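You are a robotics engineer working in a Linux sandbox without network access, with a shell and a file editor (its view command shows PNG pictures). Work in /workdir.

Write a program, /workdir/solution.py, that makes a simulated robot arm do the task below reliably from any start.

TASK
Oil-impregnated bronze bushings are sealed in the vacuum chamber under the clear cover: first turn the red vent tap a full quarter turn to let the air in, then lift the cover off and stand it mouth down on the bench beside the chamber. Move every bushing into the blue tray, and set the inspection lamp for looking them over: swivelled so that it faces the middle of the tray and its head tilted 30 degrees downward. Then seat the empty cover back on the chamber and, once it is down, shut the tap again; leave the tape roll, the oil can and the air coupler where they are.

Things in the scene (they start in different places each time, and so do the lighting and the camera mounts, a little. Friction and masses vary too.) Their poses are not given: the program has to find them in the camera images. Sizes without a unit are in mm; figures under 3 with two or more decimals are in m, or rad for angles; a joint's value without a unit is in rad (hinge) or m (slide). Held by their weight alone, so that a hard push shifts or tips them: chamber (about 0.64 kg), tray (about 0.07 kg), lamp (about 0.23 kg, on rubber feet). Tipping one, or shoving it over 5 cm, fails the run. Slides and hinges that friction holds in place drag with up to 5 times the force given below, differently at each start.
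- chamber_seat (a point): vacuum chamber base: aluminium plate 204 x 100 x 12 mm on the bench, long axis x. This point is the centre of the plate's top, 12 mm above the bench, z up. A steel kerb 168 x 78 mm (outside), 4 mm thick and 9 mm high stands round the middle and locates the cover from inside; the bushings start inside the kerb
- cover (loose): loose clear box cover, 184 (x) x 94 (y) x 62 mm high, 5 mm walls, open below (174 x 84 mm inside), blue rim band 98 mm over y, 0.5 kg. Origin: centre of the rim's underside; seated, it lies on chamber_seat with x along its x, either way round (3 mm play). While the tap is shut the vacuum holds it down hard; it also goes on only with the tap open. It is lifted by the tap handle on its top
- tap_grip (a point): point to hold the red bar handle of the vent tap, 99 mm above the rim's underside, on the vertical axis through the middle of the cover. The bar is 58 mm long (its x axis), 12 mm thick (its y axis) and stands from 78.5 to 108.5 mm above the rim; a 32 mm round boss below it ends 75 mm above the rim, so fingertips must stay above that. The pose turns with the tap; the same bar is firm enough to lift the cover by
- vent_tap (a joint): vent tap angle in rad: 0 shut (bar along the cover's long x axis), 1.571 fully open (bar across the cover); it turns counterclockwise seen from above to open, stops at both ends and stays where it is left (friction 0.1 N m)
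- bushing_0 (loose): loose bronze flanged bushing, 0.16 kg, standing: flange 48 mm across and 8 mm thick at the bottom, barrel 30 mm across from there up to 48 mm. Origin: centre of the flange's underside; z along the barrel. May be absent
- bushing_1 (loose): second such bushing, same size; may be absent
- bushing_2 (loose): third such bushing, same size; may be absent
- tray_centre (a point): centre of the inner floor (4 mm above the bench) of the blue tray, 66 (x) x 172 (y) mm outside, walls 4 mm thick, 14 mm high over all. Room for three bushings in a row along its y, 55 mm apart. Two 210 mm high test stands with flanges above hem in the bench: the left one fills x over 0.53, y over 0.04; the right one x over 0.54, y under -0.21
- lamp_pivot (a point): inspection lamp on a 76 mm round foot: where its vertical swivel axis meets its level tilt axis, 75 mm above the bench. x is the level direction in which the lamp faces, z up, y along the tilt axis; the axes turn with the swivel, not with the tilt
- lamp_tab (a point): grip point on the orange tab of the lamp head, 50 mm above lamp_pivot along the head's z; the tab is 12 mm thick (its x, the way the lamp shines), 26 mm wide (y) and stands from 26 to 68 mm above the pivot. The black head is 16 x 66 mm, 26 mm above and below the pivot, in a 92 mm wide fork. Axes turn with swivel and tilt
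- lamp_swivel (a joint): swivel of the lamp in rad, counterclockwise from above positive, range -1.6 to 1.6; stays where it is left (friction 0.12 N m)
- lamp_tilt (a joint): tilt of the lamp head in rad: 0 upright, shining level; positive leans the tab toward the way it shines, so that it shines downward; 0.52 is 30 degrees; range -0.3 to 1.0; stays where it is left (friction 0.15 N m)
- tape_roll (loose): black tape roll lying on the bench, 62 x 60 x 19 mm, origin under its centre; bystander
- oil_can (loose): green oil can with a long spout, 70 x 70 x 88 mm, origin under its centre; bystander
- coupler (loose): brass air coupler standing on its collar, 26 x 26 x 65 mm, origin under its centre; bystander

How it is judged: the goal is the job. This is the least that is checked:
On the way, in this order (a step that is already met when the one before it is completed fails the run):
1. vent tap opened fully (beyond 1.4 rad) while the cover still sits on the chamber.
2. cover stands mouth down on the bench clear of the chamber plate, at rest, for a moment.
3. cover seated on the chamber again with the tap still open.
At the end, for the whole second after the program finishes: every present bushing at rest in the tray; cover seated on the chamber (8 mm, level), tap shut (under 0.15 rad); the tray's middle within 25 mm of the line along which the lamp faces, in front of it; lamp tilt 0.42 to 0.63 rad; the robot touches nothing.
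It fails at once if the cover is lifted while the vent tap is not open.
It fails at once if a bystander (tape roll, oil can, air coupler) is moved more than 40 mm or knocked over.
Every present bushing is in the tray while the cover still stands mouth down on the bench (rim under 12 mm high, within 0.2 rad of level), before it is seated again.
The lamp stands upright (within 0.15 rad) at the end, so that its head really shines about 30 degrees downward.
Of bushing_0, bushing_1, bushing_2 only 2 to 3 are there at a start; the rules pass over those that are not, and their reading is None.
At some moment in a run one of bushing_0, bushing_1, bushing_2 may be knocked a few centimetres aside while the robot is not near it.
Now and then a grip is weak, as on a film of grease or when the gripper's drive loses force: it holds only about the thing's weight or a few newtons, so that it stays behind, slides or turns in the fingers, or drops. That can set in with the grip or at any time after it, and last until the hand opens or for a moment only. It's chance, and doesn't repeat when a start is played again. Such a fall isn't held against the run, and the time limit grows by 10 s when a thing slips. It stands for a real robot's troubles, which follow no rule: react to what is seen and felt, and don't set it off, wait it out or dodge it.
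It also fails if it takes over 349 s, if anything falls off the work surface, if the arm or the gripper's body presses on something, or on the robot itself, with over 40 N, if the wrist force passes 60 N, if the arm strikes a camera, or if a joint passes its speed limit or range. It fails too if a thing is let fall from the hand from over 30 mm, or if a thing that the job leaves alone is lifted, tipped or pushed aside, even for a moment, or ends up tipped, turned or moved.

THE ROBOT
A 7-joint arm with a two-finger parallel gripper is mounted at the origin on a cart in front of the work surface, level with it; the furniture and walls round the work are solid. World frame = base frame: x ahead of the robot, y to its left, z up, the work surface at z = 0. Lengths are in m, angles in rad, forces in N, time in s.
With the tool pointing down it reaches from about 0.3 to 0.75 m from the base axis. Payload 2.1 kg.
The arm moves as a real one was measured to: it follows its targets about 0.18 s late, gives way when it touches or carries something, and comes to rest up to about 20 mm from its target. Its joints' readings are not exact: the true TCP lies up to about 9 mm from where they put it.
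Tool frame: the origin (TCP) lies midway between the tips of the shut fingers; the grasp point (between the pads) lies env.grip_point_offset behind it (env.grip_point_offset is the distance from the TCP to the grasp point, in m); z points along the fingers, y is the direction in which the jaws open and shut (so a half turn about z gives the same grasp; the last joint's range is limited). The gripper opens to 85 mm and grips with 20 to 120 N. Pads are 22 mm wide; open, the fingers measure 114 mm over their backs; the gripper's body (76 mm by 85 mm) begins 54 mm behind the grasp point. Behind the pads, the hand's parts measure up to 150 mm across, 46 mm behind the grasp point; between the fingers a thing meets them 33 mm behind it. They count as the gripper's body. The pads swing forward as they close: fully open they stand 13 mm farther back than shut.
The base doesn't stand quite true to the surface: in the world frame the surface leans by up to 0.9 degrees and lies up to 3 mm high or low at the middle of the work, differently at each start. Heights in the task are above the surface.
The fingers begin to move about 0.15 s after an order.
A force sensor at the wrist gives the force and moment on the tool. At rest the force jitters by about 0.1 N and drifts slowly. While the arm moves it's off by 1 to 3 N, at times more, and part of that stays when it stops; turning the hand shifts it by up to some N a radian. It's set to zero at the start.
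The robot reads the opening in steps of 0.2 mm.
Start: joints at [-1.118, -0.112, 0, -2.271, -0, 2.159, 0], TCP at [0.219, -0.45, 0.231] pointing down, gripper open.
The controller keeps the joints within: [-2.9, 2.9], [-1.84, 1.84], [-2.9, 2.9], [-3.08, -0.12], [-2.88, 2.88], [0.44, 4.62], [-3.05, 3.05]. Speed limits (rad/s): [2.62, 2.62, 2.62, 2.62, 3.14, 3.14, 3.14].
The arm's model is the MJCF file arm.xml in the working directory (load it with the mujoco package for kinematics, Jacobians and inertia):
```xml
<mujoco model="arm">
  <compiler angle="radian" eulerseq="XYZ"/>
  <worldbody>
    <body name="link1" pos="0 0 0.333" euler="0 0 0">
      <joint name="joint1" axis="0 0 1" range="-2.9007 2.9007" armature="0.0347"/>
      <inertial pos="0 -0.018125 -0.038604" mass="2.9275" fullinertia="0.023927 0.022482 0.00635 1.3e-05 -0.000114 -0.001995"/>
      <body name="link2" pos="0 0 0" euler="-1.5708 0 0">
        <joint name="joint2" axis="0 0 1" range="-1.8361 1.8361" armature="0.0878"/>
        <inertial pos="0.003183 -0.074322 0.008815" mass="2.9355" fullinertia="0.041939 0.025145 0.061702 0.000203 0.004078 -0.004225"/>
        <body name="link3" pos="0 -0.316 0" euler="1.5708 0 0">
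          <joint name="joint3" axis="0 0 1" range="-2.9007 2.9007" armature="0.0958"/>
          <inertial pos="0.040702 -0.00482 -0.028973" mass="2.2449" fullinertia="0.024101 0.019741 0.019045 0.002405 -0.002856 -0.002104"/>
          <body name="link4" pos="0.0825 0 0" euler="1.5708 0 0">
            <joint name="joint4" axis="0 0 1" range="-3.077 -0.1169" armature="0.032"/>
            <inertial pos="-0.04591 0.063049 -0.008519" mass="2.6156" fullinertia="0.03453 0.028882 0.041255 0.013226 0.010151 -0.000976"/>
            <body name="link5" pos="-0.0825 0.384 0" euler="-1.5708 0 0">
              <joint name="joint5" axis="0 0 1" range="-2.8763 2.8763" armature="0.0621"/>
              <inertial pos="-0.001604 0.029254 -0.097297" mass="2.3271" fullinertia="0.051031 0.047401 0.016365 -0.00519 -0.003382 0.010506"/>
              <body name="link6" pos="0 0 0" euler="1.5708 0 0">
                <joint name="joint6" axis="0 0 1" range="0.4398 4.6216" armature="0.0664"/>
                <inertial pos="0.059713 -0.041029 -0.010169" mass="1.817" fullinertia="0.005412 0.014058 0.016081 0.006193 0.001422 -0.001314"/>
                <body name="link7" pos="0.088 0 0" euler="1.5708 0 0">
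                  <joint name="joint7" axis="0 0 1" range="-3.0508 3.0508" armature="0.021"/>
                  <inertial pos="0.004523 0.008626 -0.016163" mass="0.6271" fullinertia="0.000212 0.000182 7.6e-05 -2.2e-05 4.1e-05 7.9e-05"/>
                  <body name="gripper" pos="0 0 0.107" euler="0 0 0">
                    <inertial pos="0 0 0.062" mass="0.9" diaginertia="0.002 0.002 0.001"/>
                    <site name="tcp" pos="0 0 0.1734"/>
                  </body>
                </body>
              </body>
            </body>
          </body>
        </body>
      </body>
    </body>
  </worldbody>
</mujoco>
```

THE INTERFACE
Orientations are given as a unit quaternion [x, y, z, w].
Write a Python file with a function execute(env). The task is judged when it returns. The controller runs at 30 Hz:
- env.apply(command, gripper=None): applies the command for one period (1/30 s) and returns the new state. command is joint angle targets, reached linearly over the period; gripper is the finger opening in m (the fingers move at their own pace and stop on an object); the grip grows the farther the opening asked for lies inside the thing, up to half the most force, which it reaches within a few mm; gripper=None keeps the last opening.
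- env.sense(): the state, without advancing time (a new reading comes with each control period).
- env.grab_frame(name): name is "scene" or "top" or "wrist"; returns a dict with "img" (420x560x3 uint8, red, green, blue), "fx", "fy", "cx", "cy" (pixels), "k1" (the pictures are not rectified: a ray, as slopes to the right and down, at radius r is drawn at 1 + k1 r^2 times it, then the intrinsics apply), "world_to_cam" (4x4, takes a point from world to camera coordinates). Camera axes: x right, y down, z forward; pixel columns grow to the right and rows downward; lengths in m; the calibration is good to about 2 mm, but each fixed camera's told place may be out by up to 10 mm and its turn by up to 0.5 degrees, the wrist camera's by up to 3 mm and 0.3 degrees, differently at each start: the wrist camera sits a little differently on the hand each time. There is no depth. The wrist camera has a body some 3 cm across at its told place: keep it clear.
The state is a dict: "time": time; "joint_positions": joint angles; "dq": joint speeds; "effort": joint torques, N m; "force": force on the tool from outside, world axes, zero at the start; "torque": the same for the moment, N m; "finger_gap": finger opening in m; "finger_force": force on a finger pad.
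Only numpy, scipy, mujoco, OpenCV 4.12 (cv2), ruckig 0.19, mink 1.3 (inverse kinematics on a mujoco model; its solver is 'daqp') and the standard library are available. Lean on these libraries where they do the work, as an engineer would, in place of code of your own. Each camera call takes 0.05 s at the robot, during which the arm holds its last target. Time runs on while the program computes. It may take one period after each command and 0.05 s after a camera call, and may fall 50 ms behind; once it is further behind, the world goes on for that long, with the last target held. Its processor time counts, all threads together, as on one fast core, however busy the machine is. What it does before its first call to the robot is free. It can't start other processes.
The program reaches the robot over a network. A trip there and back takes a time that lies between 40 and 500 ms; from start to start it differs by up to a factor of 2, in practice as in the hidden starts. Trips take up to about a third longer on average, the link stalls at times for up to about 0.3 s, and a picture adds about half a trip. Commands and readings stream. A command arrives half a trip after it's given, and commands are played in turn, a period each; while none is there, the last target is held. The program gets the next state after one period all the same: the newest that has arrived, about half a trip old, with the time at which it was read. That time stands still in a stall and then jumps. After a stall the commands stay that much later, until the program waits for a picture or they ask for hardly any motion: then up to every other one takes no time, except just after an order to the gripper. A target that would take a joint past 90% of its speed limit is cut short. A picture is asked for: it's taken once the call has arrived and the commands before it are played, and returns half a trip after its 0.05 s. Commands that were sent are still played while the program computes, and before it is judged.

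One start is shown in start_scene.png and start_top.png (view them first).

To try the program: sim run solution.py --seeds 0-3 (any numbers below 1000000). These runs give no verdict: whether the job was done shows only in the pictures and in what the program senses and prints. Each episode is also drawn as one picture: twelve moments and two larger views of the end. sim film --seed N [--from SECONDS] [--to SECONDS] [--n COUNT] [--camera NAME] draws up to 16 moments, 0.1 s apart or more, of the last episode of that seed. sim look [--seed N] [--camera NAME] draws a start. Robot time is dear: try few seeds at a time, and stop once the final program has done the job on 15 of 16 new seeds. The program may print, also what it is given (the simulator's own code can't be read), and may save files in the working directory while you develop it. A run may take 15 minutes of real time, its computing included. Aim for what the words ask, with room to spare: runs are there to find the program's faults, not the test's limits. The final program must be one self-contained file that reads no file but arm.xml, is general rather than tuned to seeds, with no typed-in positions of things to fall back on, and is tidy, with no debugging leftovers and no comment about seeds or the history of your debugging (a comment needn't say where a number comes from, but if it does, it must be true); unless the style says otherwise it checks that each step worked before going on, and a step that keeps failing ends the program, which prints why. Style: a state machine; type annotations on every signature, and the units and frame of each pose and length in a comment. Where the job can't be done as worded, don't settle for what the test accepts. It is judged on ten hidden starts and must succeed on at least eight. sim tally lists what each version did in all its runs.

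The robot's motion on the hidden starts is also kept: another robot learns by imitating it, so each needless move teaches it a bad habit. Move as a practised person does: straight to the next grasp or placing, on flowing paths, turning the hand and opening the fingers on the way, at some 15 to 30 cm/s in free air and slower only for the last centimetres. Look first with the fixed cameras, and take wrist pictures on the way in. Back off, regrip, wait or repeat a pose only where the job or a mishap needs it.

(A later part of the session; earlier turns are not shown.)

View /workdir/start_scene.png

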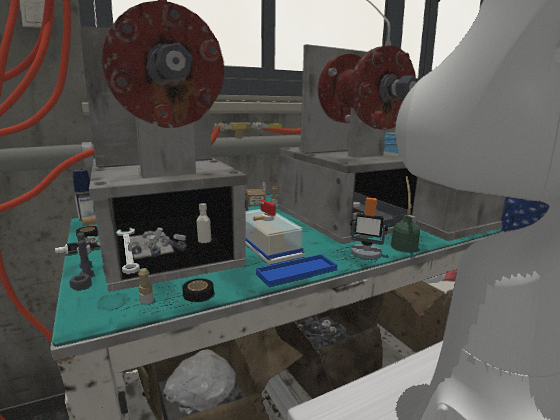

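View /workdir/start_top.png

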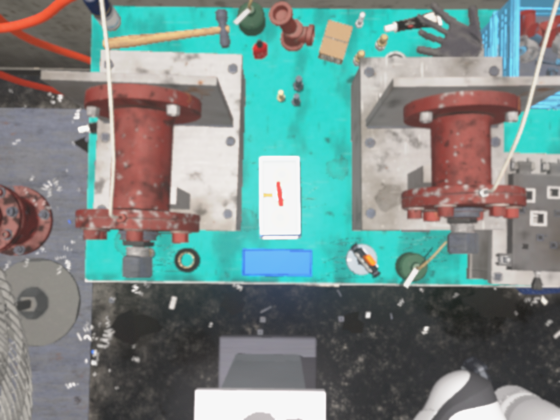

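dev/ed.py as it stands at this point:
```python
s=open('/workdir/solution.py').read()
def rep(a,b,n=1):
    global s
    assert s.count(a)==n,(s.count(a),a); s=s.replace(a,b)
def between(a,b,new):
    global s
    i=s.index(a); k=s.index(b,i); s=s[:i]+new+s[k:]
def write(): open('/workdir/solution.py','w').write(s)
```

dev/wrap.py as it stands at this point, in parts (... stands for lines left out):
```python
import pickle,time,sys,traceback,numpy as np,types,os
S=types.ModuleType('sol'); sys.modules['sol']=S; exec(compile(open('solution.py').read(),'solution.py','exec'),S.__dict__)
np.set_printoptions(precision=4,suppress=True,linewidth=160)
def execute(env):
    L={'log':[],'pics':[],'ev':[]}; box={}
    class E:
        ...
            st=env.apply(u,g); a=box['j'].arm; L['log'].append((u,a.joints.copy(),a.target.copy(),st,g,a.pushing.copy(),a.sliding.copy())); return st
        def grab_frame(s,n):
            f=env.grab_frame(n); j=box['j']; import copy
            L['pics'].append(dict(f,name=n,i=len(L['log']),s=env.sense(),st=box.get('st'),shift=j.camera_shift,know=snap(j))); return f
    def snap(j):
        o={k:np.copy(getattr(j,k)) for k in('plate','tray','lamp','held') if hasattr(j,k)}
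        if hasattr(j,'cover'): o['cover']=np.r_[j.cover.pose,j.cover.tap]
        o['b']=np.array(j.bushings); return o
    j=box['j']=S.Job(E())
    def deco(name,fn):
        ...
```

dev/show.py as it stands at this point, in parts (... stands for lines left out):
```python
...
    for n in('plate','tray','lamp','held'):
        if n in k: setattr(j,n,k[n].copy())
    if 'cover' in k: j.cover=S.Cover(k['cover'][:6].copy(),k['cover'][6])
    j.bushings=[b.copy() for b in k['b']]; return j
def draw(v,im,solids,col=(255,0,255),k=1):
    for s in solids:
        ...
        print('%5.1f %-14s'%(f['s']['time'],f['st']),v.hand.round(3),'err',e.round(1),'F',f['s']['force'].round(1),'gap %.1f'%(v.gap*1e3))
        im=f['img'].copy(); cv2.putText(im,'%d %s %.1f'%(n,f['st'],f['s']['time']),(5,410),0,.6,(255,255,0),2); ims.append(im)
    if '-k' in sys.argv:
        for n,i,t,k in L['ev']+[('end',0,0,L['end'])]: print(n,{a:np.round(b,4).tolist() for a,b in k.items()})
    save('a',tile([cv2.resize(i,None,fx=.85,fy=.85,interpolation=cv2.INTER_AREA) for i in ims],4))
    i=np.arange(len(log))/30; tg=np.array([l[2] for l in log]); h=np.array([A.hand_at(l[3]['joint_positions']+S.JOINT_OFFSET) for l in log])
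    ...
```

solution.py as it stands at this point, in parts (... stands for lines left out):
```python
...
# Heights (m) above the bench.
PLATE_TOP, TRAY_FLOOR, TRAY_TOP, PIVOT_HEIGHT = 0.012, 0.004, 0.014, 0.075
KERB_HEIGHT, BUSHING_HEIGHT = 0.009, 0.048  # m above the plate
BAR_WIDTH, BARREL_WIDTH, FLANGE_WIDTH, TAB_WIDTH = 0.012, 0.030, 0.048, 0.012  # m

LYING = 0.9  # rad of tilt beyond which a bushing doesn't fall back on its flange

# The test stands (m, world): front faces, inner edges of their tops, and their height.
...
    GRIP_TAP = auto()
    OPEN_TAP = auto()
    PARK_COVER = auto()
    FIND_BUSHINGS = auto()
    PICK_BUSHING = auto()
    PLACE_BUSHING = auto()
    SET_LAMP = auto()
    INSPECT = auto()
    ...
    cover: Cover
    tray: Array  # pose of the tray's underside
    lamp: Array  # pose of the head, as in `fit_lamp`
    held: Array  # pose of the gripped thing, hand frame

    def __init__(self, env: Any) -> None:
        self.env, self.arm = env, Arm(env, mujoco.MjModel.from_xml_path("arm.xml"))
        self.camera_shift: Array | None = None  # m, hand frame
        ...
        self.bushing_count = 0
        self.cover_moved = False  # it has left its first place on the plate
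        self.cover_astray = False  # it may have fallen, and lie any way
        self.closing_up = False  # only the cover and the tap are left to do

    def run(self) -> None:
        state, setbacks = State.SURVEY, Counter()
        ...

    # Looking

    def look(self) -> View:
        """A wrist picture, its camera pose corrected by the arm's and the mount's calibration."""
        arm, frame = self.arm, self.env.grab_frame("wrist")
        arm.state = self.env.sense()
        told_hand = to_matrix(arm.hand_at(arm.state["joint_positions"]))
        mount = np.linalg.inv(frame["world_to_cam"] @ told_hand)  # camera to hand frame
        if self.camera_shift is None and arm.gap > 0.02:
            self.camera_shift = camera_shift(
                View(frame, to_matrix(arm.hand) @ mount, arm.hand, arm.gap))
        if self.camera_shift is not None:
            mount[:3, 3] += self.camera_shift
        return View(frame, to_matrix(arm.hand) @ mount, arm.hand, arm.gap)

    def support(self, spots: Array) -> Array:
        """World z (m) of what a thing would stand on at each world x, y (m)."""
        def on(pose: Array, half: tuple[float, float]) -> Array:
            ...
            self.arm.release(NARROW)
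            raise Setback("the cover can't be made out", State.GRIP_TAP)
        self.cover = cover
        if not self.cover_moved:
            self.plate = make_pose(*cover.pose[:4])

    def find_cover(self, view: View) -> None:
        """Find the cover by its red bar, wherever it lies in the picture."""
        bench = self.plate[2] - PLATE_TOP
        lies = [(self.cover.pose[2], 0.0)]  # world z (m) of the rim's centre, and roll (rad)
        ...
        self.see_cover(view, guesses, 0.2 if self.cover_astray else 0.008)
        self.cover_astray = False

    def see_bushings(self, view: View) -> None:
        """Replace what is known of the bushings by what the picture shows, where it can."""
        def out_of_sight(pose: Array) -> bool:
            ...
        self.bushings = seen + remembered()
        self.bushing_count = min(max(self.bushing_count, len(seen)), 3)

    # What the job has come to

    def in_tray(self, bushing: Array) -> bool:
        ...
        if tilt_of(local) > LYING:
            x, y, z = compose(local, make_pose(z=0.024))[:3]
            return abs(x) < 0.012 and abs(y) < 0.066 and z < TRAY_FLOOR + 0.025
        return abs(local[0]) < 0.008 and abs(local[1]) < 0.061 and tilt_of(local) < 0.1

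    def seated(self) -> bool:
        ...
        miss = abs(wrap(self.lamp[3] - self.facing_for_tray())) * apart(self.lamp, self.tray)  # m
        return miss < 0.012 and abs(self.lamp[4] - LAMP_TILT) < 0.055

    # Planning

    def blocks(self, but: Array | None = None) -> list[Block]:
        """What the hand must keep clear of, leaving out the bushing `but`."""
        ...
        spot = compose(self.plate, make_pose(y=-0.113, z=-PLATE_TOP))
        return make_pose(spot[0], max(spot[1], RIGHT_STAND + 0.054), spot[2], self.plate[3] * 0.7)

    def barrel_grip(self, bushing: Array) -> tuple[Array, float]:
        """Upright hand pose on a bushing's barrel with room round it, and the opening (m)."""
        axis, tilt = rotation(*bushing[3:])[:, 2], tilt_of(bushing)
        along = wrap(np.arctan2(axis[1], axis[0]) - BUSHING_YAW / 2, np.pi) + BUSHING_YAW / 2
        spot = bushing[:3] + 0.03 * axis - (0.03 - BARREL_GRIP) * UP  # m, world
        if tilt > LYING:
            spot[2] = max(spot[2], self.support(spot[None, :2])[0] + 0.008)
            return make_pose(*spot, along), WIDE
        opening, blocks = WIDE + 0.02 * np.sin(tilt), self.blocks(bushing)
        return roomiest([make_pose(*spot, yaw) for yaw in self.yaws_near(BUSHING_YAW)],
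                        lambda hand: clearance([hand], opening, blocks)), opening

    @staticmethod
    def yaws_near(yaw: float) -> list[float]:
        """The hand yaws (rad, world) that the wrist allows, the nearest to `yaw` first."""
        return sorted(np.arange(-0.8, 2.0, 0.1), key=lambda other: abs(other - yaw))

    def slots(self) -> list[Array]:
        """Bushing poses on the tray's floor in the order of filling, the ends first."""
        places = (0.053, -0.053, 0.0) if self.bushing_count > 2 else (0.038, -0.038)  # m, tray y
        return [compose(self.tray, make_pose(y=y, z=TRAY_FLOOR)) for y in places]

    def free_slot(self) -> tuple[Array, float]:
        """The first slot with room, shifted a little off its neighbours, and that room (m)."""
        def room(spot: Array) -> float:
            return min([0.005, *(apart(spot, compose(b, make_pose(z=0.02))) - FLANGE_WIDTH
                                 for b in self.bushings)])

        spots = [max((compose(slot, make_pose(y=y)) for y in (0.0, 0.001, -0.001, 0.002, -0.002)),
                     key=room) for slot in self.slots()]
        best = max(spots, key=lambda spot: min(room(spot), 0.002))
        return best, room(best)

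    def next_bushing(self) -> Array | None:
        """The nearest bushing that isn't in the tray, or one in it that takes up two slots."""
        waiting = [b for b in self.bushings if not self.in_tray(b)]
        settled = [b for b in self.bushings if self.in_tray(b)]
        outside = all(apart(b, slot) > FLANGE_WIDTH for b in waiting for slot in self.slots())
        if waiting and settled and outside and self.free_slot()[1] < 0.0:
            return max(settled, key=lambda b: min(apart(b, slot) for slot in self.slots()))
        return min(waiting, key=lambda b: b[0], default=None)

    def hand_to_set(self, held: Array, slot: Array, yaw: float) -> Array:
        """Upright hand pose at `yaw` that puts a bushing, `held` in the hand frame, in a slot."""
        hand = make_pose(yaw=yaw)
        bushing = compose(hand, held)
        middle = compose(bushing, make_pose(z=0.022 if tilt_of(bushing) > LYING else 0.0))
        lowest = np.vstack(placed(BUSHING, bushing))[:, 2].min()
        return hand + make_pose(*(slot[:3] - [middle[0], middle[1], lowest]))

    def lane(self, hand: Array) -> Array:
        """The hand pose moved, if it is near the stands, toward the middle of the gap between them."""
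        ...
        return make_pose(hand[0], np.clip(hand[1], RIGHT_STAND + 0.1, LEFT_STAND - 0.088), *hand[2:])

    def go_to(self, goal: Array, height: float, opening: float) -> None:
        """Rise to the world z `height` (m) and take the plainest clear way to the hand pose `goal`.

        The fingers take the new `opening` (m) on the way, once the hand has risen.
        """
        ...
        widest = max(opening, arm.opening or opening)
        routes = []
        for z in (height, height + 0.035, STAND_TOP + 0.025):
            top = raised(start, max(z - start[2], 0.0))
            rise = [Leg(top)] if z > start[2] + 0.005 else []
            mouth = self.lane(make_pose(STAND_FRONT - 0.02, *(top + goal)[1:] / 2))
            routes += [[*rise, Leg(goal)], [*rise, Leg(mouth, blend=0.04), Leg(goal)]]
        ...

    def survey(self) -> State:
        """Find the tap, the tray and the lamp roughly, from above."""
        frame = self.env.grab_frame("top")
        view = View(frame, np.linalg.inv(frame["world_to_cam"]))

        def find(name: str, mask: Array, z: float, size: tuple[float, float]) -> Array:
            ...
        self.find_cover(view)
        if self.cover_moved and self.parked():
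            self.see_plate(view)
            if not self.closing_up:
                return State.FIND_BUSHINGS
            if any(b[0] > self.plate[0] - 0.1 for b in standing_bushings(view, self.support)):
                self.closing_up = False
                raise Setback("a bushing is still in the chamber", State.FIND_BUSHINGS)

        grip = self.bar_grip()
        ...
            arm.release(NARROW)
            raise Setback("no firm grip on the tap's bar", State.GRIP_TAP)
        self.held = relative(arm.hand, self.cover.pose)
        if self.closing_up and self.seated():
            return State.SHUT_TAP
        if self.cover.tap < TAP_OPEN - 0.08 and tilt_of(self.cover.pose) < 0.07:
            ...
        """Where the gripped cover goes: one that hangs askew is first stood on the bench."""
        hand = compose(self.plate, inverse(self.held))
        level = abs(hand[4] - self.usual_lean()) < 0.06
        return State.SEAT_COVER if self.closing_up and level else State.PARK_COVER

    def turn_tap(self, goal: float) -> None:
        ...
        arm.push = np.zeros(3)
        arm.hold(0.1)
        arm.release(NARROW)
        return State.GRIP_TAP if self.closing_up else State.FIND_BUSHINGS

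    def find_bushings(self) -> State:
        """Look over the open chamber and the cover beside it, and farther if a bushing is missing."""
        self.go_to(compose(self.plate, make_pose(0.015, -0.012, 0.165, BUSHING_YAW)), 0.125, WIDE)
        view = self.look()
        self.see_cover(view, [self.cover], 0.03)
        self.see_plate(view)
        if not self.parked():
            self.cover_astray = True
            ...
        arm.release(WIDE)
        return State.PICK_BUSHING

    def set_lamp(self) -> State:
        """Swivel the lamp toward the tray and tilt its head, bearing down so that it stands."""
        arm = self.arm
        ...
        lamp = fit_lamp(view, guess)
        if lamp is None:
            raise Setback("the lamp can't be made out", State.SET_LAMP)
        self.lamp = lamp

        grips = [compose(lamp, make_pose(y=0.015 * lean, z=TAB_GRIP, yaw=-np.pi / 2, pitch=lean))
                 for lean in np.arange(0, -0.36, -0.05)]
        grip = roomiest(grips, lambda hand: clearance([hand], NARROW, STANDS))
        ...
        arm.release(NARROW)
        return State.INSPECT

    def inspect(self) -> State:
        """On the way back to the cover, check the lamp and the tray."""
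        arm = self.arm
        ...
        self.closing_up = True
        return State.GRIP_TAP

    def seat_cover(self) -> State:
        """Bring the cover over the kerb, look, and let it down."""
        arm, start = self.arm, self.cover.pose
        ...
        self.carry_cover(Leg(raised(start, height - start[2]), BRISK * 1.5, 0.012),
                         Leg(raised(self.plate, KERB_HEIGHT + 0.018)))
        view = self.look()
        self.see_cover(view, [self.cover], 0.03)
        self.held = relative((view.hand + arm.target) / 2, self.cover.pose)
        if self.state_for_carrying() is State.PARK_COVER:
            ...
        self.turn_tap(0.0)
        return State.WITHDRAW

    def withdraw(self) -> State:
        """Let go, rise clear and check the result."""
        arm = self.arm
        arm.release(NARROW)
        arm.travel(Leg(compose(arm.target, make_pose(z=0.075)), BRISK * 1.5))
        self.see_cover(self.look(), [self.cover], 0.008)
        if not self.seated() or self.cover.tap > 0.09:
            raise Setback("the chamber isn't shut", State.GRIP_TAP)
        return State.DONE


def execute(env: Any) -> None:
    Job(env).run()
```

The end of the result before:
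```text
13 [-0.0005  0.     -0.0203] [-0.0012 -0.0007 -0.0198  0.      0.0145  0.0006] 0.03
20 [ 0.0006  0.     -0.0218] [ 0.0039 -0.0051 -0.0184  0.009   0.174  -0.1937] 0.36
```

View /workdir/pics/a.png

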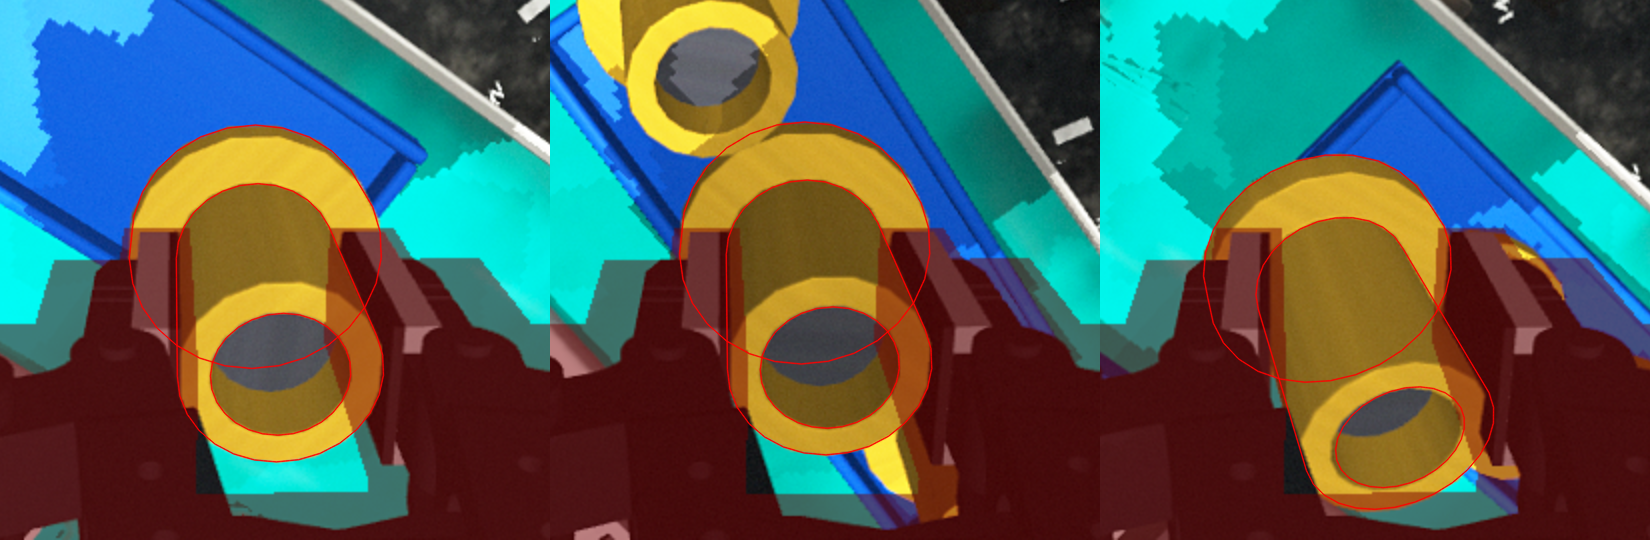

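```bash
cd /workdir/dev; cat > edit5.py <<'E'
from ed import *
rep('''    FIND_BUSHINGS = auto()
''','''    FIND_BUSHINGS = auto()
    SEARCH = auto()
''')
rep('''        self.closing_up = False  # only the cover and the tap are left to do
''','''        self.inspected = False  # lamp and tray have been looked over since they were last handled
''')
rep('''    held: Array  # pose of the gripped thing, hand frame
''','''    held: Array  # pose of the gripped thing, hand frame
    mount: Array  # 4x4, wrist camera to hand frame (m), as told
''')
between('''    def look(self) -> View:''','''    def support(''','''    def look(self) -> View:
        """A wrist picture, its camera pose corrected by the arm's and the mount's calibration."""
        arm, frame = self.arm, self.env.grab_frame("wrist")
        arm.state = self.env.sense()
        told_hand = to_pose(np.linalg.inv(self.mount @ frame["world_to_cam"]))
        hand = compose(arm.hand, relative(arm.hand_at(arm.state["joint_positions"]), told_hand))
        mount = self.mount.copy()
        if self.camera_shift is None and self.cover.pose[2] > 0.0 < arm.gap - 0.02:
            self.camera_shift = camera_shift(View(frame, to_matrix(hand) @ mount, hand, arm.gap))
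        if self.camera_shift is not None:
            mount[:3, 3] += self.camera_shift
        return View(frame, to_matrix(hand) @ mount, hand, arm.gap)

'''.replace("self.cover.pose[2] > 0.0 < arm.gap - 0.02","arm.gap > 0.02"))
rep('''        if not self.cover_moved:
            self.plate = make_pose(*cover.pose[:4])
''','''        if not self.cover_moved:
            error = make_pose(*(cover.pose - self.plate)[:3])  # shared by all that was surveyed
            self.tray, self.lamp = self.tray + error, self.lamp + error
            self.plate = make_pose(*cover.pose[:4])
''')
between('''    def see_bushings(''','''    # What the job has come to''','''    def see_bushings(self, view: View, in_hand: int = 0) -> bool:
        """Update the bushings, where the picture shows them; tell if all are accounted for."""
        def still_possible(pose: Array) -> bool:
            """Whether a bushing at `pose` would be out of full sight, and fits what shows."""
            solids = placed(BUSHING, pose)
            drawn, pixels = view.silhouette(solids), view.pixels(np.vstack(solids))
            cut_off = np.any((pixels < 0) | (pixels >= drawn.shape[::-1]))
            shown = view.bronze_filled[drawn & ~view.hidden]
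            return ((cut_off or len(shown) < 0.9 * drawn.sum())
                    and (len(shown) < 600 or shown.mean() > 0.75))

        view.hide([*placed(LAMP_TAB, self.lamp), *placed(FITTINGS, self.cover.pose)])
        seen = standing_bushings(view, self.support)
        kept = [old for old in self.bushings
                if all(apart(old, new) > 0.04 for new in seen) and still_possible(old)]
        while len(seen + kept) + in_hand < (self.bushing_count or 3):
            view.hide([solid for bushing in seen + kept for solid in placed(BUSHING, bushing)])
            upset = upset_bushing(view, self.support)
            if upset is None:
                break
            seen.append(upset)
        self.bushing_count = min(max(self.bushing_count, len(seen) + in_hand, 2), 3)
        self.bushings = seen + kept
        return len(self.bushings) + in_hand >= self.bushing_count

''')
rep("abs(local[1]) < 0.061","abs(local[1]) < 0.063")
rep('''    # Planning
''','''    def shut(self) -> bool:
        return self.seated() and self.cover.tap < 0.09

    def next_task(self) -> State:
        """The state for the first thing left to do, once the cover has been set aside."""
        if len(self.bushings) < self.bushing_count:
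            return State.SEARCH
        if self.next_bushing() is not None:
            return State.PICK_BUSHING
        if not self.lamp_is_right():
            return State.SET_LAMP
        if not self.inspected:
            return State.INSPECT
        return State.DONE if self.shut() else State.GRIP_TAP

    def closing_up(self) -> bool:
        """Whether only the cover and the tap are left to do."""
        return self.inspected and self.next_task() in (State.GRIP_TAP, State.DONE)

    # Planning
''')
between('''    def barrel_grip(''','''    @staticmethod''','''    def barrel_grip(self, bushing: Array) -> tuple[Array, float]:
        """Hand pose on a bushing's barrel, in line with it as room allows, and the opening (m)."""
        axis, tilt = rotation(*bushing[3:])[:, 2], tilt_of(bushing)
        heading, barrel = np.arctan2(axis[1], axis[0]), bushing[:3] + 0.03 * axis  # world: rad, m
        if tilt > LYING:
            z = max(barrel[2] - 0.01, self.support(barrel[None, :2])[0] + 0.008)
            return make_pose(*barrel[:2], z, wrap(heading - 0.3, np.pi) + 0.3), WIDE
        opening, blocks = WIDE + 0.02 * np.sin(tilt), self.blocks(bushing)
        grips = [compose(make_pose(*barrel, heading, lean),
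                         make_pose(z=BARREL_GRIP - 0.03, yaw=yaw - heading))
                 for lean in ((tilt, tilt / 2, 0.0) if tilt > 0.1 else (0.0,))
                 for yaw in self.yaws_near(BUSHING_YAW)]
        return roomiest(grips, lambda hand: clearance([hand], opening, blocks)), opening

''')
between('''    def slots(''','''    def next_bushing(''','''    def slots(self) -> list[Array]:
        """Bushing poses on the tray's floor, from the right: so each is set in view of the last."""
        places = (-0.053, 0.0, 0.053) if self.bushing_count > 2 else (-0.038, 0.038)  # m, tray y
        return [compose(self.tray, make_pose(y=y, z=TRAY_FLOOR)) for y in places]

    def room_at(self, spot: Array) -> float:
        """The gap (m) that a bushing at the pose `spot` would leave to the other bushings."""
        return min((apart(spot, compose(b, make_pose(z=0.02))) - FLANGE_WIDTH
                    for b in self.bushings), default=np.inf)

    def free_slot(self) -> tuple[Array, float]:
        """The first slot with room, shifted off its neighbours, and the room (m) round it."""
        def room(spot: Array) -> float:
            to_wall = TRAY_INSIDE / 2 - apart(spot, self.tray) - FLANGE_WIDTH / 2
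            return min(0.0045, to_wall, self.room_at(spot))

        last = sum(map(self.in_tray, self.bushings)) >= self.bushing_count - 1
        shifts = sorted(np.arange(-20, 21) if last else np.arange(-2, 3), key=abs)  # mm, tray y
        spots = [max((compose(slot, make_pose(y=y / 1000)) for y in shifts), key=room)
                 for slot in self.slots()]
        best = max(spots, key=lambda spot: min(room(spot), 0.002))
        return best, room(best)

    def spare_spot(self) -> Array:
        """Where a bushing can wait while room is made in the tray: a pose on the plate or bench."""
        middle = self.parking() if self.seated() else self.plate
        return max((compose(middle, make_pose(x=x)) for x in (-0.05, 0.0, 0.05)),
                   key=lambda spot: min(self.room_at(spot), 0.01))

''')
rep('''        lowest = np.vstack(placed(BUSHING, bushing))[:, 2].min()
        return hand + make_pose(*(slot[:3] - [middle[0], middle[1], lowest]))
''','''        return hand + make_pose(*(slot[:3] - [*middle[:2], lowest(BUSHING, bushing)]))
''')
rep('''BAR_WIDTH, BARREL_WIDTH, FLANGE_WIDTH, TAB_WIDTH = 0.012, 0.030, 0.048, 0.012  # m
''','''BAR_WIDTH, BARREL_WIDTH, FLANGE_WIDTH, TAB_WIDTH = 0.012, 0.030, 0.048, 0.012  # m
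TRAY_INSIDE = 0.164  # m between the tray's end walls
''')
rep('''        """Rise to the world z `height` (m) and take the plainest clear way to the hand pose `goal`.
''','''        """Draw back to the world z `height` (m), then take the plainest clear way to `goal`.
''')
rep('''            top = raised(start, max(z - start[2], 0.0))
''','''            top = compose(start, make_pose(z=max(z - start[2], 0.0) / np.cos(tilt_of(start))))
''')
rep('''        frame = self.env.grab_frame("top")
''','''        arm, wrist, frame = self.arm, self.env.grab_frame("wrist"), self.env.grab_frame("top")
        told_hand = to_matrix(arm.hand_at(arm.state["joint_positions"]))
        self.mount = np.linalg.inv(wrist["world_to_cam"] @ told_hand)
''')
rep('''            if not self.closing_up:
                return State.FIND_BUSHINGS
            if any(b[0] > self.plate[0] - 0.1 for b in standing_bushings(view, self.support)):
                self.closing_up = False
''','''            if not self.closing_up():
                return State.FIND_BUSHINGS
            if any(b[0] > self.plate[0] - 0.1 for b in standing_bushings(view, self.support)):
                self.bushing_count, self.inspected = 3, False
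''')
rep("if self.closing_up and self.seated()","if self.closing_up() and self.seated()")
rep("if self.closing_up and level","if self.closing_up() and level")
rep("State.GRIP_TAP if self.closing_up else","State.GRIP_TAP if self.closing_up() else")
between('''    def find_bushings(''','''    def set_lamp(''','''    def overview(self) -> Array:
        """Hand pose from which the open chamber and the cover beside it are in sight."""
        return compose(self.plate, make_pose(0.015, -0.012, 0.165, BUSHING_YAW))

    def find_bushings(self) -> State:
        """Check how the cover stands and find the bushings in the open chamber."""
        self.go_to(self.overview(), 0.125, WIDE)
        view = self.look()
        self.see_cover(view, [self.cover], 0.03)
        self.see_plate(view)
        if not self.parked():
            self.cover_astray = True
            raise Setback("the cover doesn't stand clear on the bench", State.GRIP_TAP)
        self.see_tray(view)
        self.see_bushings(view)
        return self.next_task()

    def search(self) -> State:
        """Look over the tray, the chamber and the bench round them for a missing bushing."""
        lookouts = [compose(self.tray, make_pose(0.06, 0.0, 0.24)), raised(self.overview(), 0.06),
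                    *(compose(self.tray, make_pose(0.02, y, 0.24)) for y in (0.13, -0.12))]
        for lookout in lookouts:
            self.go_to(lookout, 0.17, WIDE)
            view = self.look()
            self.see_tray(view)
            if self.see_bushings(view):
                return self.next_task()
        raise Setback("a bushing is nowhere to be seen", State.SEARCH)

    def pick_bushing(self) -> State:
        """Grip the next bushing, with a look at it on the way in."""
        arm, bushing = self.arm, self.next_bushing()
        just_seen = apart(arm.target, self.overview()) < 0.001 and apart(arm.target, bushing) < 0.09
        if not just_seen or tilt_of(bushing) > 0.1:
            hover = compose(make_pose(*bushing[:2], self.plate[2], BUSHING_YAW),
                            make_pose(x=0.008, z=0.105))
            self.go_to(roomiest([self.lane(raised(hover, z)) for z in (0.0, 0.04, 0.08, 0.12)],
                                lambda hand: clearance([hand], WIDE, self.blocks())), 0.09, WIDE)
            if not self.see_bushings(self.look()):
                raise Setback("a bushing has gone from its place", State.SEARCH)
            bushing = self.next_bushing()
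            if bushing is None:
                return self.next_task()
            if apart(arm.target, bushing) > 0.09:
                raise Setback("the next bushing is elsewhere", State.PICK_BUSHING)

        grip, arm.opening = self.barrel_grip(bushing)
        self.inspected = False
        if not arm.grip(BARREL_WIDTH, Leg(compose(grip, make_pose(z=0.048)), blend=0.015),
                        Leg(grip, BRISK)):
            arm.release(WIDE)
            raise Setback("no firm grip on the bushing", State.PICK_BUSHING)
        axis = rotation(*relative(arm.hand, bushing)[3:])[:, 2]
        x, _, z = relative(arm.hand, compose(bushing, make_pose(z=0.03)))[:3]
        self.held = compose(make_pose(x, 0.0, z, pitch=np.arctan2(axis[0], axis[2])),
                            make_pose(z=-0.03))
        self.bushings = [b for b in self.bushings if b is not bushing]
        return State.PLACE_BUSHING

    def carry_bushing(self, *legs: Leg) -> None:
        """Carry the gripped bushing along legs whose goals are hand poses."""
        arm = self.arm
        arm.push, arm.push_point = BUSHING_WEIGHT * UP, np.zeros(3)
        if not arm.travel(*legs, watch=lambda: arm.gap < BARREL_WIDTH - 0.005):
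            x, y = arm.hand[:2]
            self.bushings.append(make_pose(x, y, self.support(np.array([[x, y]]))[0]))
            arm.release(WIDE)
            raise Setback("the bushing slipped from the fingers", State.PICK_BUSHING)

    def bring_over(self, spot: Array) -> None:
        """Carry the gripped bushing, as low as is clear, to above the pose `spot`."""
        start, blocks, load = self.arm.target, self.blocks(), placed(BUSHING[:1], self.held)
        yaws = self.yaws_near(start[3])
        if tilt_of(self.held) > LYING:
            yaws = [self.tray[3], self.tray[3] + np.pi / 2]
        down = roomiest([self.hand_to_set(self.held, spot, yaw) for yaw in yaws],
                        lambda hand: clearance([hand], WIDE, blocks))
        hover, routes = raised(down, BUSHING_HEIGHT + 0.006), []
        for lift in (0.036, 0.062):  # m; the fingers clear a bushing that stays behind
            top = raised(start, lift)
            mouth = make_pose(min(down[0] + 0.04, start[0]), (start[1] + down[1]) / 2, top[2],
                              (start[3] + down[3]) / 2)
            routes += [[Leg(top, BRISK * 1.5, 0.012), *via, Leg(hover)]
                       for via in ([], [Leg(mouth, blend=0.04)])]
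        self.carry_bushing(*roomiest(routes, lambda legs: clearance(
            timed_path(start, legs)[10::2], BARREL_WIDTH, blocks, load)))

    def look_past_bushing(self) -> bool:
        """See how the bushing sits in the hand and what is in the tray; tell if all was seen."""
        view = self.look()
        bushing = held_bushing(view, compose(view.hand, self.held))
        if bushing is not None:
            self.held = relative(view.hand, bushing)
        view.hide(placed(BUSHING, compose(view.hand, self.held)))
        return self.see_tray(view) & self.see_bushings(view, in_hand=1)

    def place_bushing(self) -> State:
        """Carry the gripped bushing to the tray, look, and set it in a free slot."""
        arm = self.arm
        self.bring_over(self.free_slot()[0])
        if not self.look_past_bushing():
            self.carry_bushing(Leg(make_pose(self.tray[0] + 0.04, self.tray[1], 0.16)))
            self.look_past_bushing()
        spot, room = self.free_slot()
        spot = spot if room >= 0.0 else self.spare_spot()
        if apart(compose(arm.target, self.held), spot) > 0.012:
            self.bring_over(spot)
        down = self.hand_to_set(self.held, spot, arm.target[3])
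        down[:2] += (arm.target - arm.hand)[:2] / 2
        self.carry_bushing(Leg(raised(down, 0.024), BRISK * 1.25), Leg(raised(down, 0.004), BRISK),
                           Leg(down, SLOW))
        self.bushings.append(spot if tilt_of(self.held) < LYING else compose(down, self.held))
        arm.release(WIDE)
        if room < 0.0:
            raise Setback("the bushings in the tray leave no room", State.PICK_BUSHING)
        return self.next_task()

''')
rep('''        self.lamp = lamp

        grips''','''        self.lamp, self.inspected = lamp, False

        grips''')
between('''    def inspect(self)''','''    def seat_cover(''','''    def look_over_work(self, view: View) -> State:
        """Check the tray and the bushings in it against the lamp; the state that comes next."""
        self.see_tray(view)
        self.see_bushings(view)
        faults = {State.SEARCH: "a bushing has gone from the tray",
                  State.PICK_BUSHING: "a bushing isn't down in the tray",
                  State.SET_LAMP: "the lamp isn't set right"}
        task = self.next_task()
        if task in faults:
            raise Setback(faults[task], task)
        return task

    def inspect(self) -> State:
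        """On the way back to the cover, check the lamp and the tray."""
        middle = (self.lamp + self.tray) / 2
        self.go_to(make_pose(middle[0] + 0.045, middle[1] + 0.02, 0.215, 0.25), 0.155, NARROW)
        view = self.look()
        lamp = fit_lamp(view, self.lamp)
        if lamp is None:
            raise Setback("the lamp can't be made out", State.SET_LAMP)
        self.lamp, self.inspected = lamp, True
        return self.look_over_work(view)

''')
rep('''        self.see_cover(view, [self.cover], 0.03)
        self.held = relative((view.hand''','''        self.see_cover(view, [Cover(raised(self.cover.pose, -slide), self.cover.tap)
                              for slide in (0.0, 0.012)], 0.03)
        self.held = relative((view.hand''')
between('''    def withdraw(''','''def execute(''','''    def withdraw(self) -> State:
        """Let go, rise to where the chamber and the tray are both in sight, and check them."""
        self.arm.release(NARROW)
        self.go_to(make_pose(self.tray[0] + 0.09, self.plate[1] - 0.016, 0.26), 0.14, NARROW)
        view = self.look()
        self.see_cover(view, [self.cover], 0.008)
        if not self.shut():
            raise Setback("the chamber isn't shut", State.GRIP_TAP)
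        return self.look_over_work(view)


''')
write()
E
python edit5.py
python - <<'E'
import re
s=open('wrap.py').read()
s=s.replace("L['pics'].append(dict(","if n=='wrist' and box.get('st')=='survey': L['first']=f; return f\n            L['pics'].append(dict(")
s=s.replace("o['b']=np.array(j.bushings); return o","o['b']=np.array(j.bushings); o['n']=j.bushing_count; o['mount']=getattr(j,'mount',0); o['moved']=j.cover_moved; o['astray']=j.cover_astray; return o")
open('wrap.py','w').write(s)
s=open('show.py').read()
s=s.replace("    j.bushings=[","    if 'mount' in k: j.mount=k['mount']; j.bushing_count=k['n']; j.cover_moved=k['moved']; j.cover_astray=k['astray']\n    else: j.mount=np.linalg.inv(f['world_to_cam']@S.to_matrix(j.arm.hand_at(f['s']['joint_positions'])))\n    j.bushings=[")
s=s.replace("for a,b in k.items()","for a,b in k.items() if a!='mount'")
open('show.py','w').write(s)
E
cd ..; sim run dev/wrap.py --seeds 6; cd dev; python rep.py 1; python show.py -1
```

```text
seed 6: ran (54.72 s, 1.03 s of it while the program computed)
  peaks (forces smoothed over 0.04 s; joint_speed as a share of its limit): {'wrist_N': 21.15, 'joint_speed': 0.6}
  printed:
    27.4 s, PICK_BUSHING: the next bushing is elsewhere
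    Done: 3 bushings in the tray, lamp set, chamber shut.
    data/run_1799221910198.pkl shift [-0.0015 -0.0005 -0.0012]
seed 6 drawn, picture: /workdir/pics/film_38_6.png
1 run
1799221910198.pkl grip_t:5/4 open_t:10/3 park_c:8/3 find_b:3/3 pick_b:3/3 place_:4/3 pick_b:3/4 place_:4/4 pick_b:3/3 pick_b:3/3 place_:3/3 set_la:22/4 inspec:3/3 grip_t:7/4 seat_c:7/3 shut_t:9/3 withdr:8/3
   track rms [0.5 0.7 0.8 3.4 1.6 1.9] max [1.  1.4 2.3 7.4 4.9 5.1]
   stand clr grip_t:23 open_t:14 park_c:13 find_b:12 pick_b:22 place_:23 pick_b:29 place_:35 pick_b:53 pick_b:29 place_:10 set_la:9 inspec:36 grip_t:12 seat_c:12 shut_t:17 withdr:24
   bush [[-0.6, -54.2, 1.3, 0.02], [4.6, 0.2, 1.7, 0.02], [-0.5, 51.9, 1.4, 0.01]] cover [ -0.   -0.4  -2.1 -25.5  12.9   0.6] tap 0.001
   lamp aim 0.005 tilt 0.526 moved [-1.8 -5.2  0.2] tray [[0.4611, -0.0608]] [ 0.4635 -0.0596] plate [ 0.6374 -0.0433  0.0151 -0.0115] [ 0.6374 -0.0428  0.0159 -0.0126]
  0.0    0 survey |   0.0    0 grip_tap |   5.5  133 open_tap |   7.7  187 park_cover |  10.2  263 find_bushings |  12.1  307 pick_bushing |  14.1  366 place_bushing |  17.3  445 pick_bushing |  21.1  545 place_bushing |  25.8  663 pick_bushing |  27.4  699 pick_bushing |  30.8  789 place_bushing |  34.2  879 set_lamp |  40.4 1054 inspect |  42.0 1093 grip_tap |  45.7 1184 seat_cover |  49.1 1259 shut_tap |  51.2 1313 withdraw | 
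  4.1 grip_tap       [ 0.651 -0.056  0.181  0.027  0.164  0.001] err [ 0.9 -2.4 -1.3  1.4 -0.3  1.2] F [-0.8 -0.3 -0.1] gap 28.1
  7.7 open_tap       [ 0.638 -0.044  0.102  1.585  0.152 -0.   ] err [ 0.7 -0.  -0.9  0.9 -4.9  1.7] F [ 0.4 -0.8  7.7] gap 10.7
 12.1 find_bushings  [ 0.653 -0.055  0.18   0.584  0.001 -0.   ] err [ 0.6  0.5 -0.3 -7.8  0.6 -0.3] F [-0.8 -0.2  0.1] gap 44.0
 16.1 place_bushing  [ 0.461 -0.112  0.08   0.601  0.001  0.002] err [-1.   0.7 -1.   1.5  0.8  2.1] F [-0.6 -0.  -1.6] gap 28.5
 19.4 pick_bushing   [ 0.646 -0.046  0.12   0.599 -0.001  0.001] err [ 0.8  0.1 -0.3 -0.6 -1.4  1.4] F [-0.5 -0.1  0.4] gap 44.0
 23.1 place_bushing  [ 0.461 -0.06   0.082  0.801  0.     0.003] err [-1.3  0.8 -1.5  1.4  0.   3.3] F [-0.6 -0.2 -1.8] gap 28.4
 27.4 pick_bushing   [ 0.475 -0.055  0.12   0.594  0.    -0.001] err [ 0.4  0.6 -0.2 -5.6  0.5 -0.6] F [-0.5  0.2  0.3] gap 44.0
 29.3 pick_bushing   [ 0.699 -0.046  0.12   0.6   -0.002  0.002] err [ 0.9  0.6 -0.2 -0.3 -1.6  2.4] F [-0.8 -0.2  0.1] gap 44.0
 33.0 place_bushing  [ 0.463 -0.005  0.083  0.902 -0.001  0.001] err [-0.3  0.6 -0.2  1.5 -0.8  0.8] F [-0.4  0.2 -1.2] gap 28.4
 36.6 set_lamp       [ 0.471 -0.224  0.203  0.866  0.001 -0.001] err [ 0.  -0.2  0.   0.4  0.9 -0.6] F [-0.4 -0.   0.2] gap 28.1
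 42.0 inspect        [ 0.51  -0.125  0.215  0.254  0.     0.004] err [ 0.1  0.9 -0.5  4.4  0.2  4.1] F [-0.7 -0.  -0.1] gap 28.1
 44.0 grip_tap       [ 0.637 -0.098  0.186  1.572  0.146  0.001] err [ 0.2 -0.3  0.1  6.8 -0.5  1.1] F [-0.2 -0.1  0. ] gap 28.1
 47.5 seat_cover     [ 0.638 -0.041  0.13   1.56   0.141  0.   ] err [-0.1  1.6 -0.6  0.1 -2.   0.2] F [-0.3 -0.1 -4.8] gap 10.7
 49.1 seat_cover     [ 0.638 -0.044  0.102  1.558  0.136 -0.005] err [0.1 0.4 0.8 0.5 0.  0.1] F [-0.2 -0.4  2.6] gap 10.7
 51.2 shut_tap       [ 0.637 -0.043  0.102 -0.042  0.139 -0.003] err [ 0.3  0.8 -0.1 -0.3  2.7  2.2] F [-0.1  0.3  8. ] gap 10.7
 53.2 withdraw       [ 0.554 -0.058  0.258  0.001  0.002 -0.   ] err [ 0.2  1.2 -1.6  0.8  1.7 -0.4] F [ 0.1 -0.  -0.1] gap 28.1
```

View /workdir/pics/a.png

```bash
cd /workdir/dev; python - <<'E'
from show import *
L=load('-1')
for n,f in enumerate(L['pics']):
    k=f['know']
    if n>2: print(n,f['st'],k['tray'][:4],[np.r_[S.relative(k['tray'],b)[:3]*1e3,S.tilt_of(b)].round(2).tolist() for b in k['b']])
E
```

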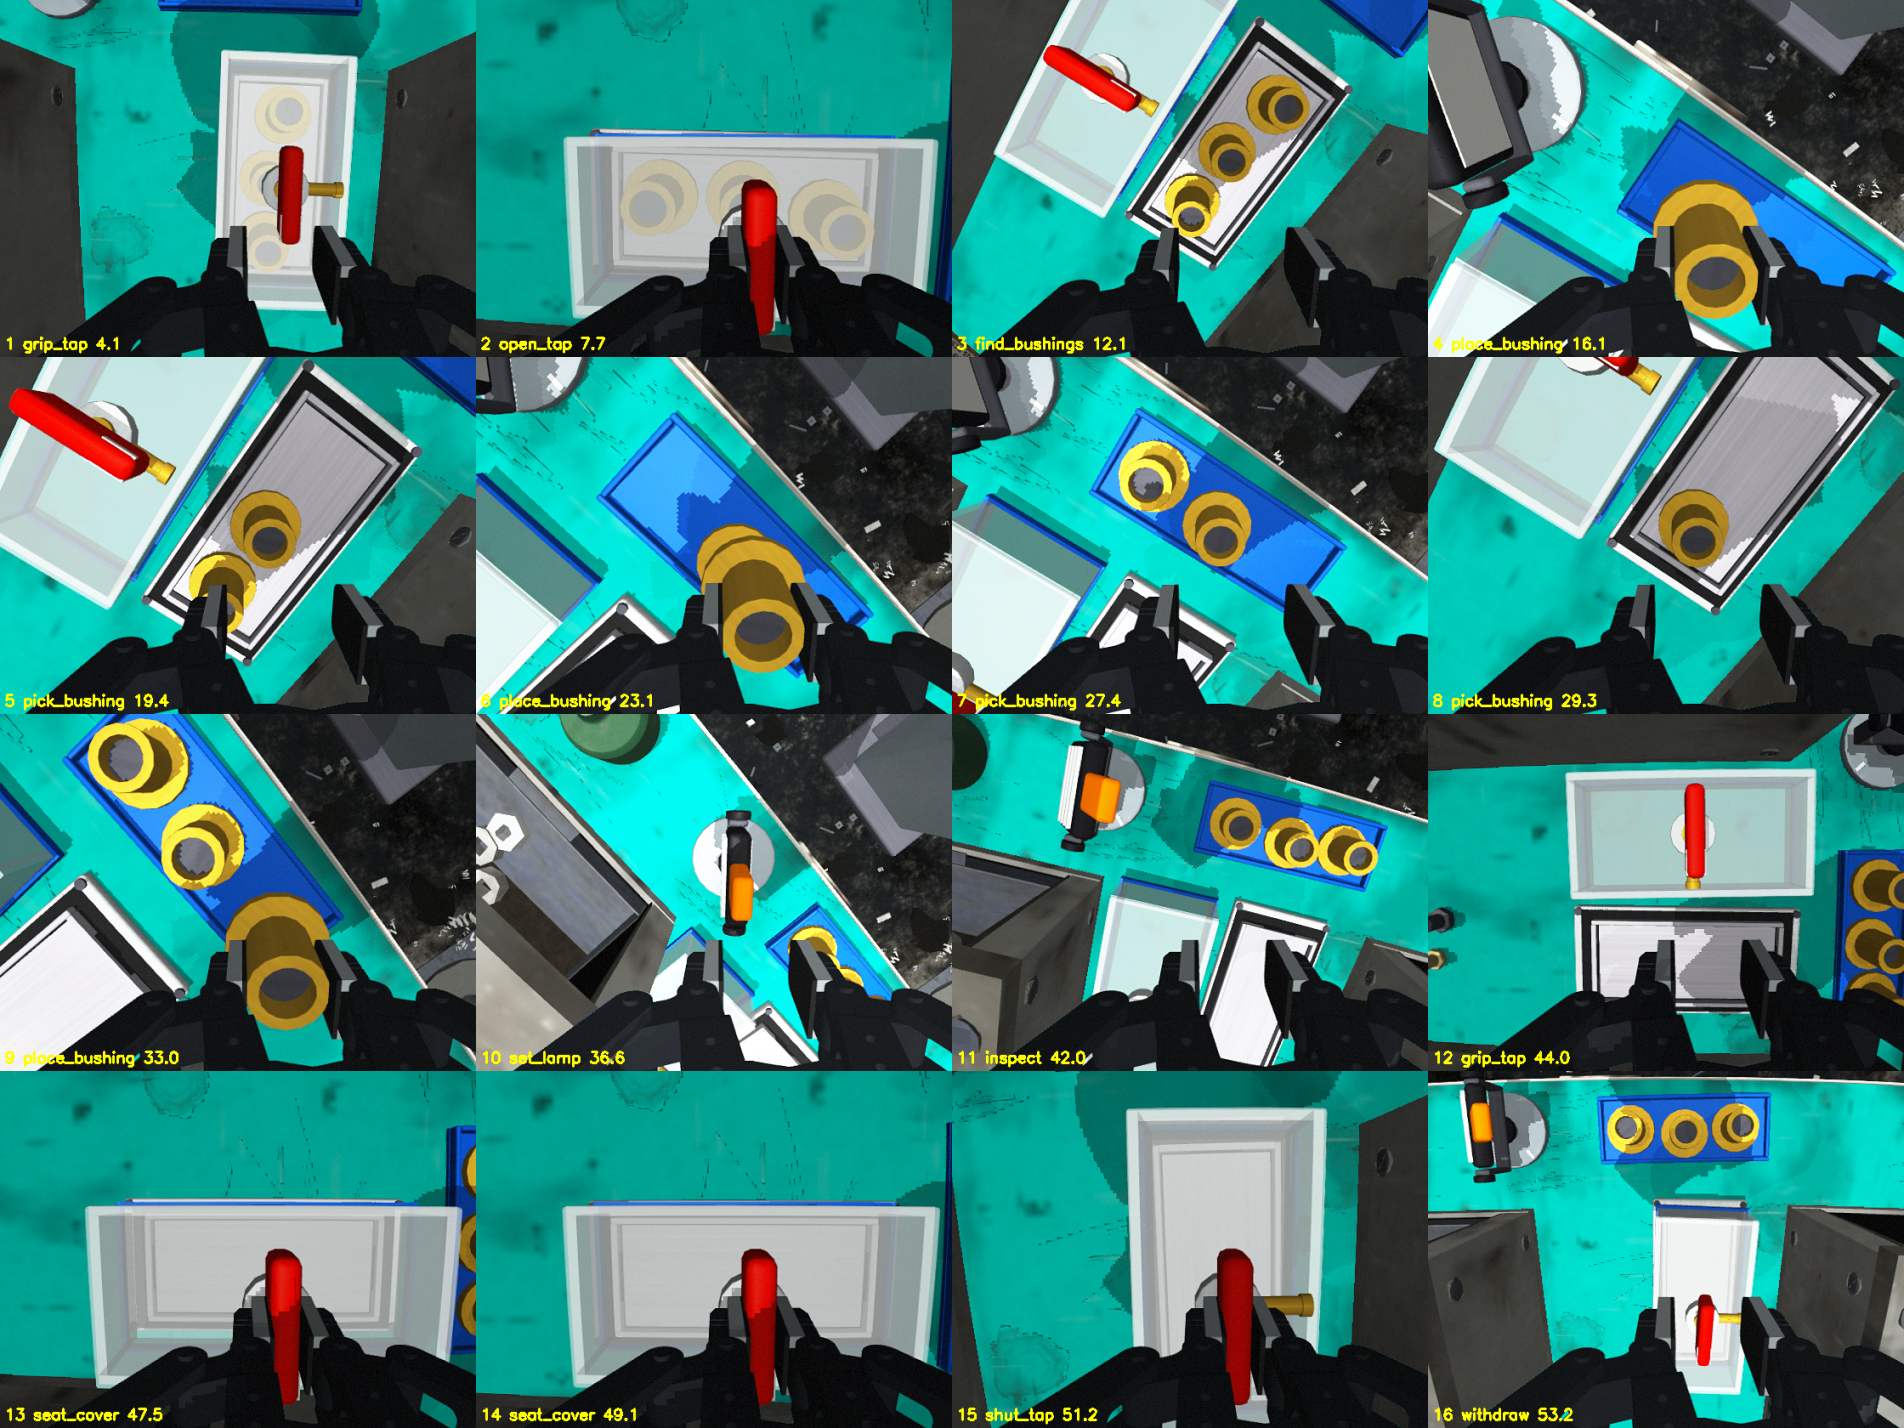

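```text
3 find_bushings [ 0.4608 -0.0613  0.003   0.022 ] []
4 place_bushing [ 0.4611 -0.0608  0.003   0.0069] [[177.45, 8.95, 10.63, 0.01], [230.55, 8.56, 10.58, 0.01]]
5 pick_bushing [ 0.4619 -0.0616  0.0037  0.0055] [[176.64, 9.97, 9.87, 0.01], [229.74, 9.65, 9.82, 0.01], [0.0, -53.0, 4.0, 0.0]]
6 place_bushing [ 0.4619 -0.0616  0.0037  0.0055] [[229.69, 9.43, 10.62, 0.01], [0.0, -53.0, 4.0, 0.0]]
7 pick_bushing [ 0.4635 -0.0598  0.0044  0.0228] [[4.74, -0.16, 10.26, 0.17], [228.18, 3.71, 9.93, 0.01], [0.0, -53.0, 4.0, 0.0]]
8 pick_bushing [ 0.4635 -0.0598  0.0044  0.0228] [[0.01, -53.96, 1.89, 0.01], [5.44, 0.8, 2.04, 0.01], [228.18, 3.71, 9.93, 0.01]]
9 place_bushing [ 0.4635 -0.0598  0.0044  0.0228] [[0.01, -53.96, 1.89, 0.01], [5.44, 0.8, 2.04, 0.01]]
10 set_lamp [ 0.4635 -0.0598  0.0048  0.0231] [[5.32, 0.11, 2.12, 0.01], [0.12, -54.65, 1.9, 0.01], [0.0, 53.0, 4.0, 0.0]]
11 inspect [ 0.4635 -0.0598  0.0048  0.0231] [[5.32, 0.11, 2.12, 0.01], [0.12, -54.65, 1.9, 0.01], [0.0, 53.0, 4.0, 0.0]]
12 grip_tap [ 0.4634 -0.0596  0.0048  0.0237] [[-0.22, -53.62, 1.35, 0.02], [5.26, 1.06, 2.28, 0.01], [0.0, 53.02, 1.34, 0.01]]
13 seat_cover [ 0.4634 -0.0596  0.0048  0.0237] [[-0.22, -53.62, 1.35, 0.02], [5.26, 1.06, 2.28, 0.01], [0.0, 53.02, 1.34, 0.01]]
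14 seat_cover [ 0.4634 -0.0596  0.0048  0.0237] [[-0.22, -53.62, 1.35, 0.02], [5.26, 1.06, 2.28, 0.01], [0.0, 53.02, 1.34, 0.01]]
15 shut_tap [ 0.4634 -0.0596  0.0048  0.0237] [[-0.22, -53.62, 1.35, 0.02], [5.26, 1.06, 2.28, 0.01], [0.0, 53.02, 1.34, 0.01]]
16 withdraw [ 0.4634 -0.0596  0.0048  0.0237] [[-0.22, -53.62, 1.35, 0.02], [5.26, 1.06, 2.28, 0.01], [0.0, 53.02, 1.34, 0.01]]
```

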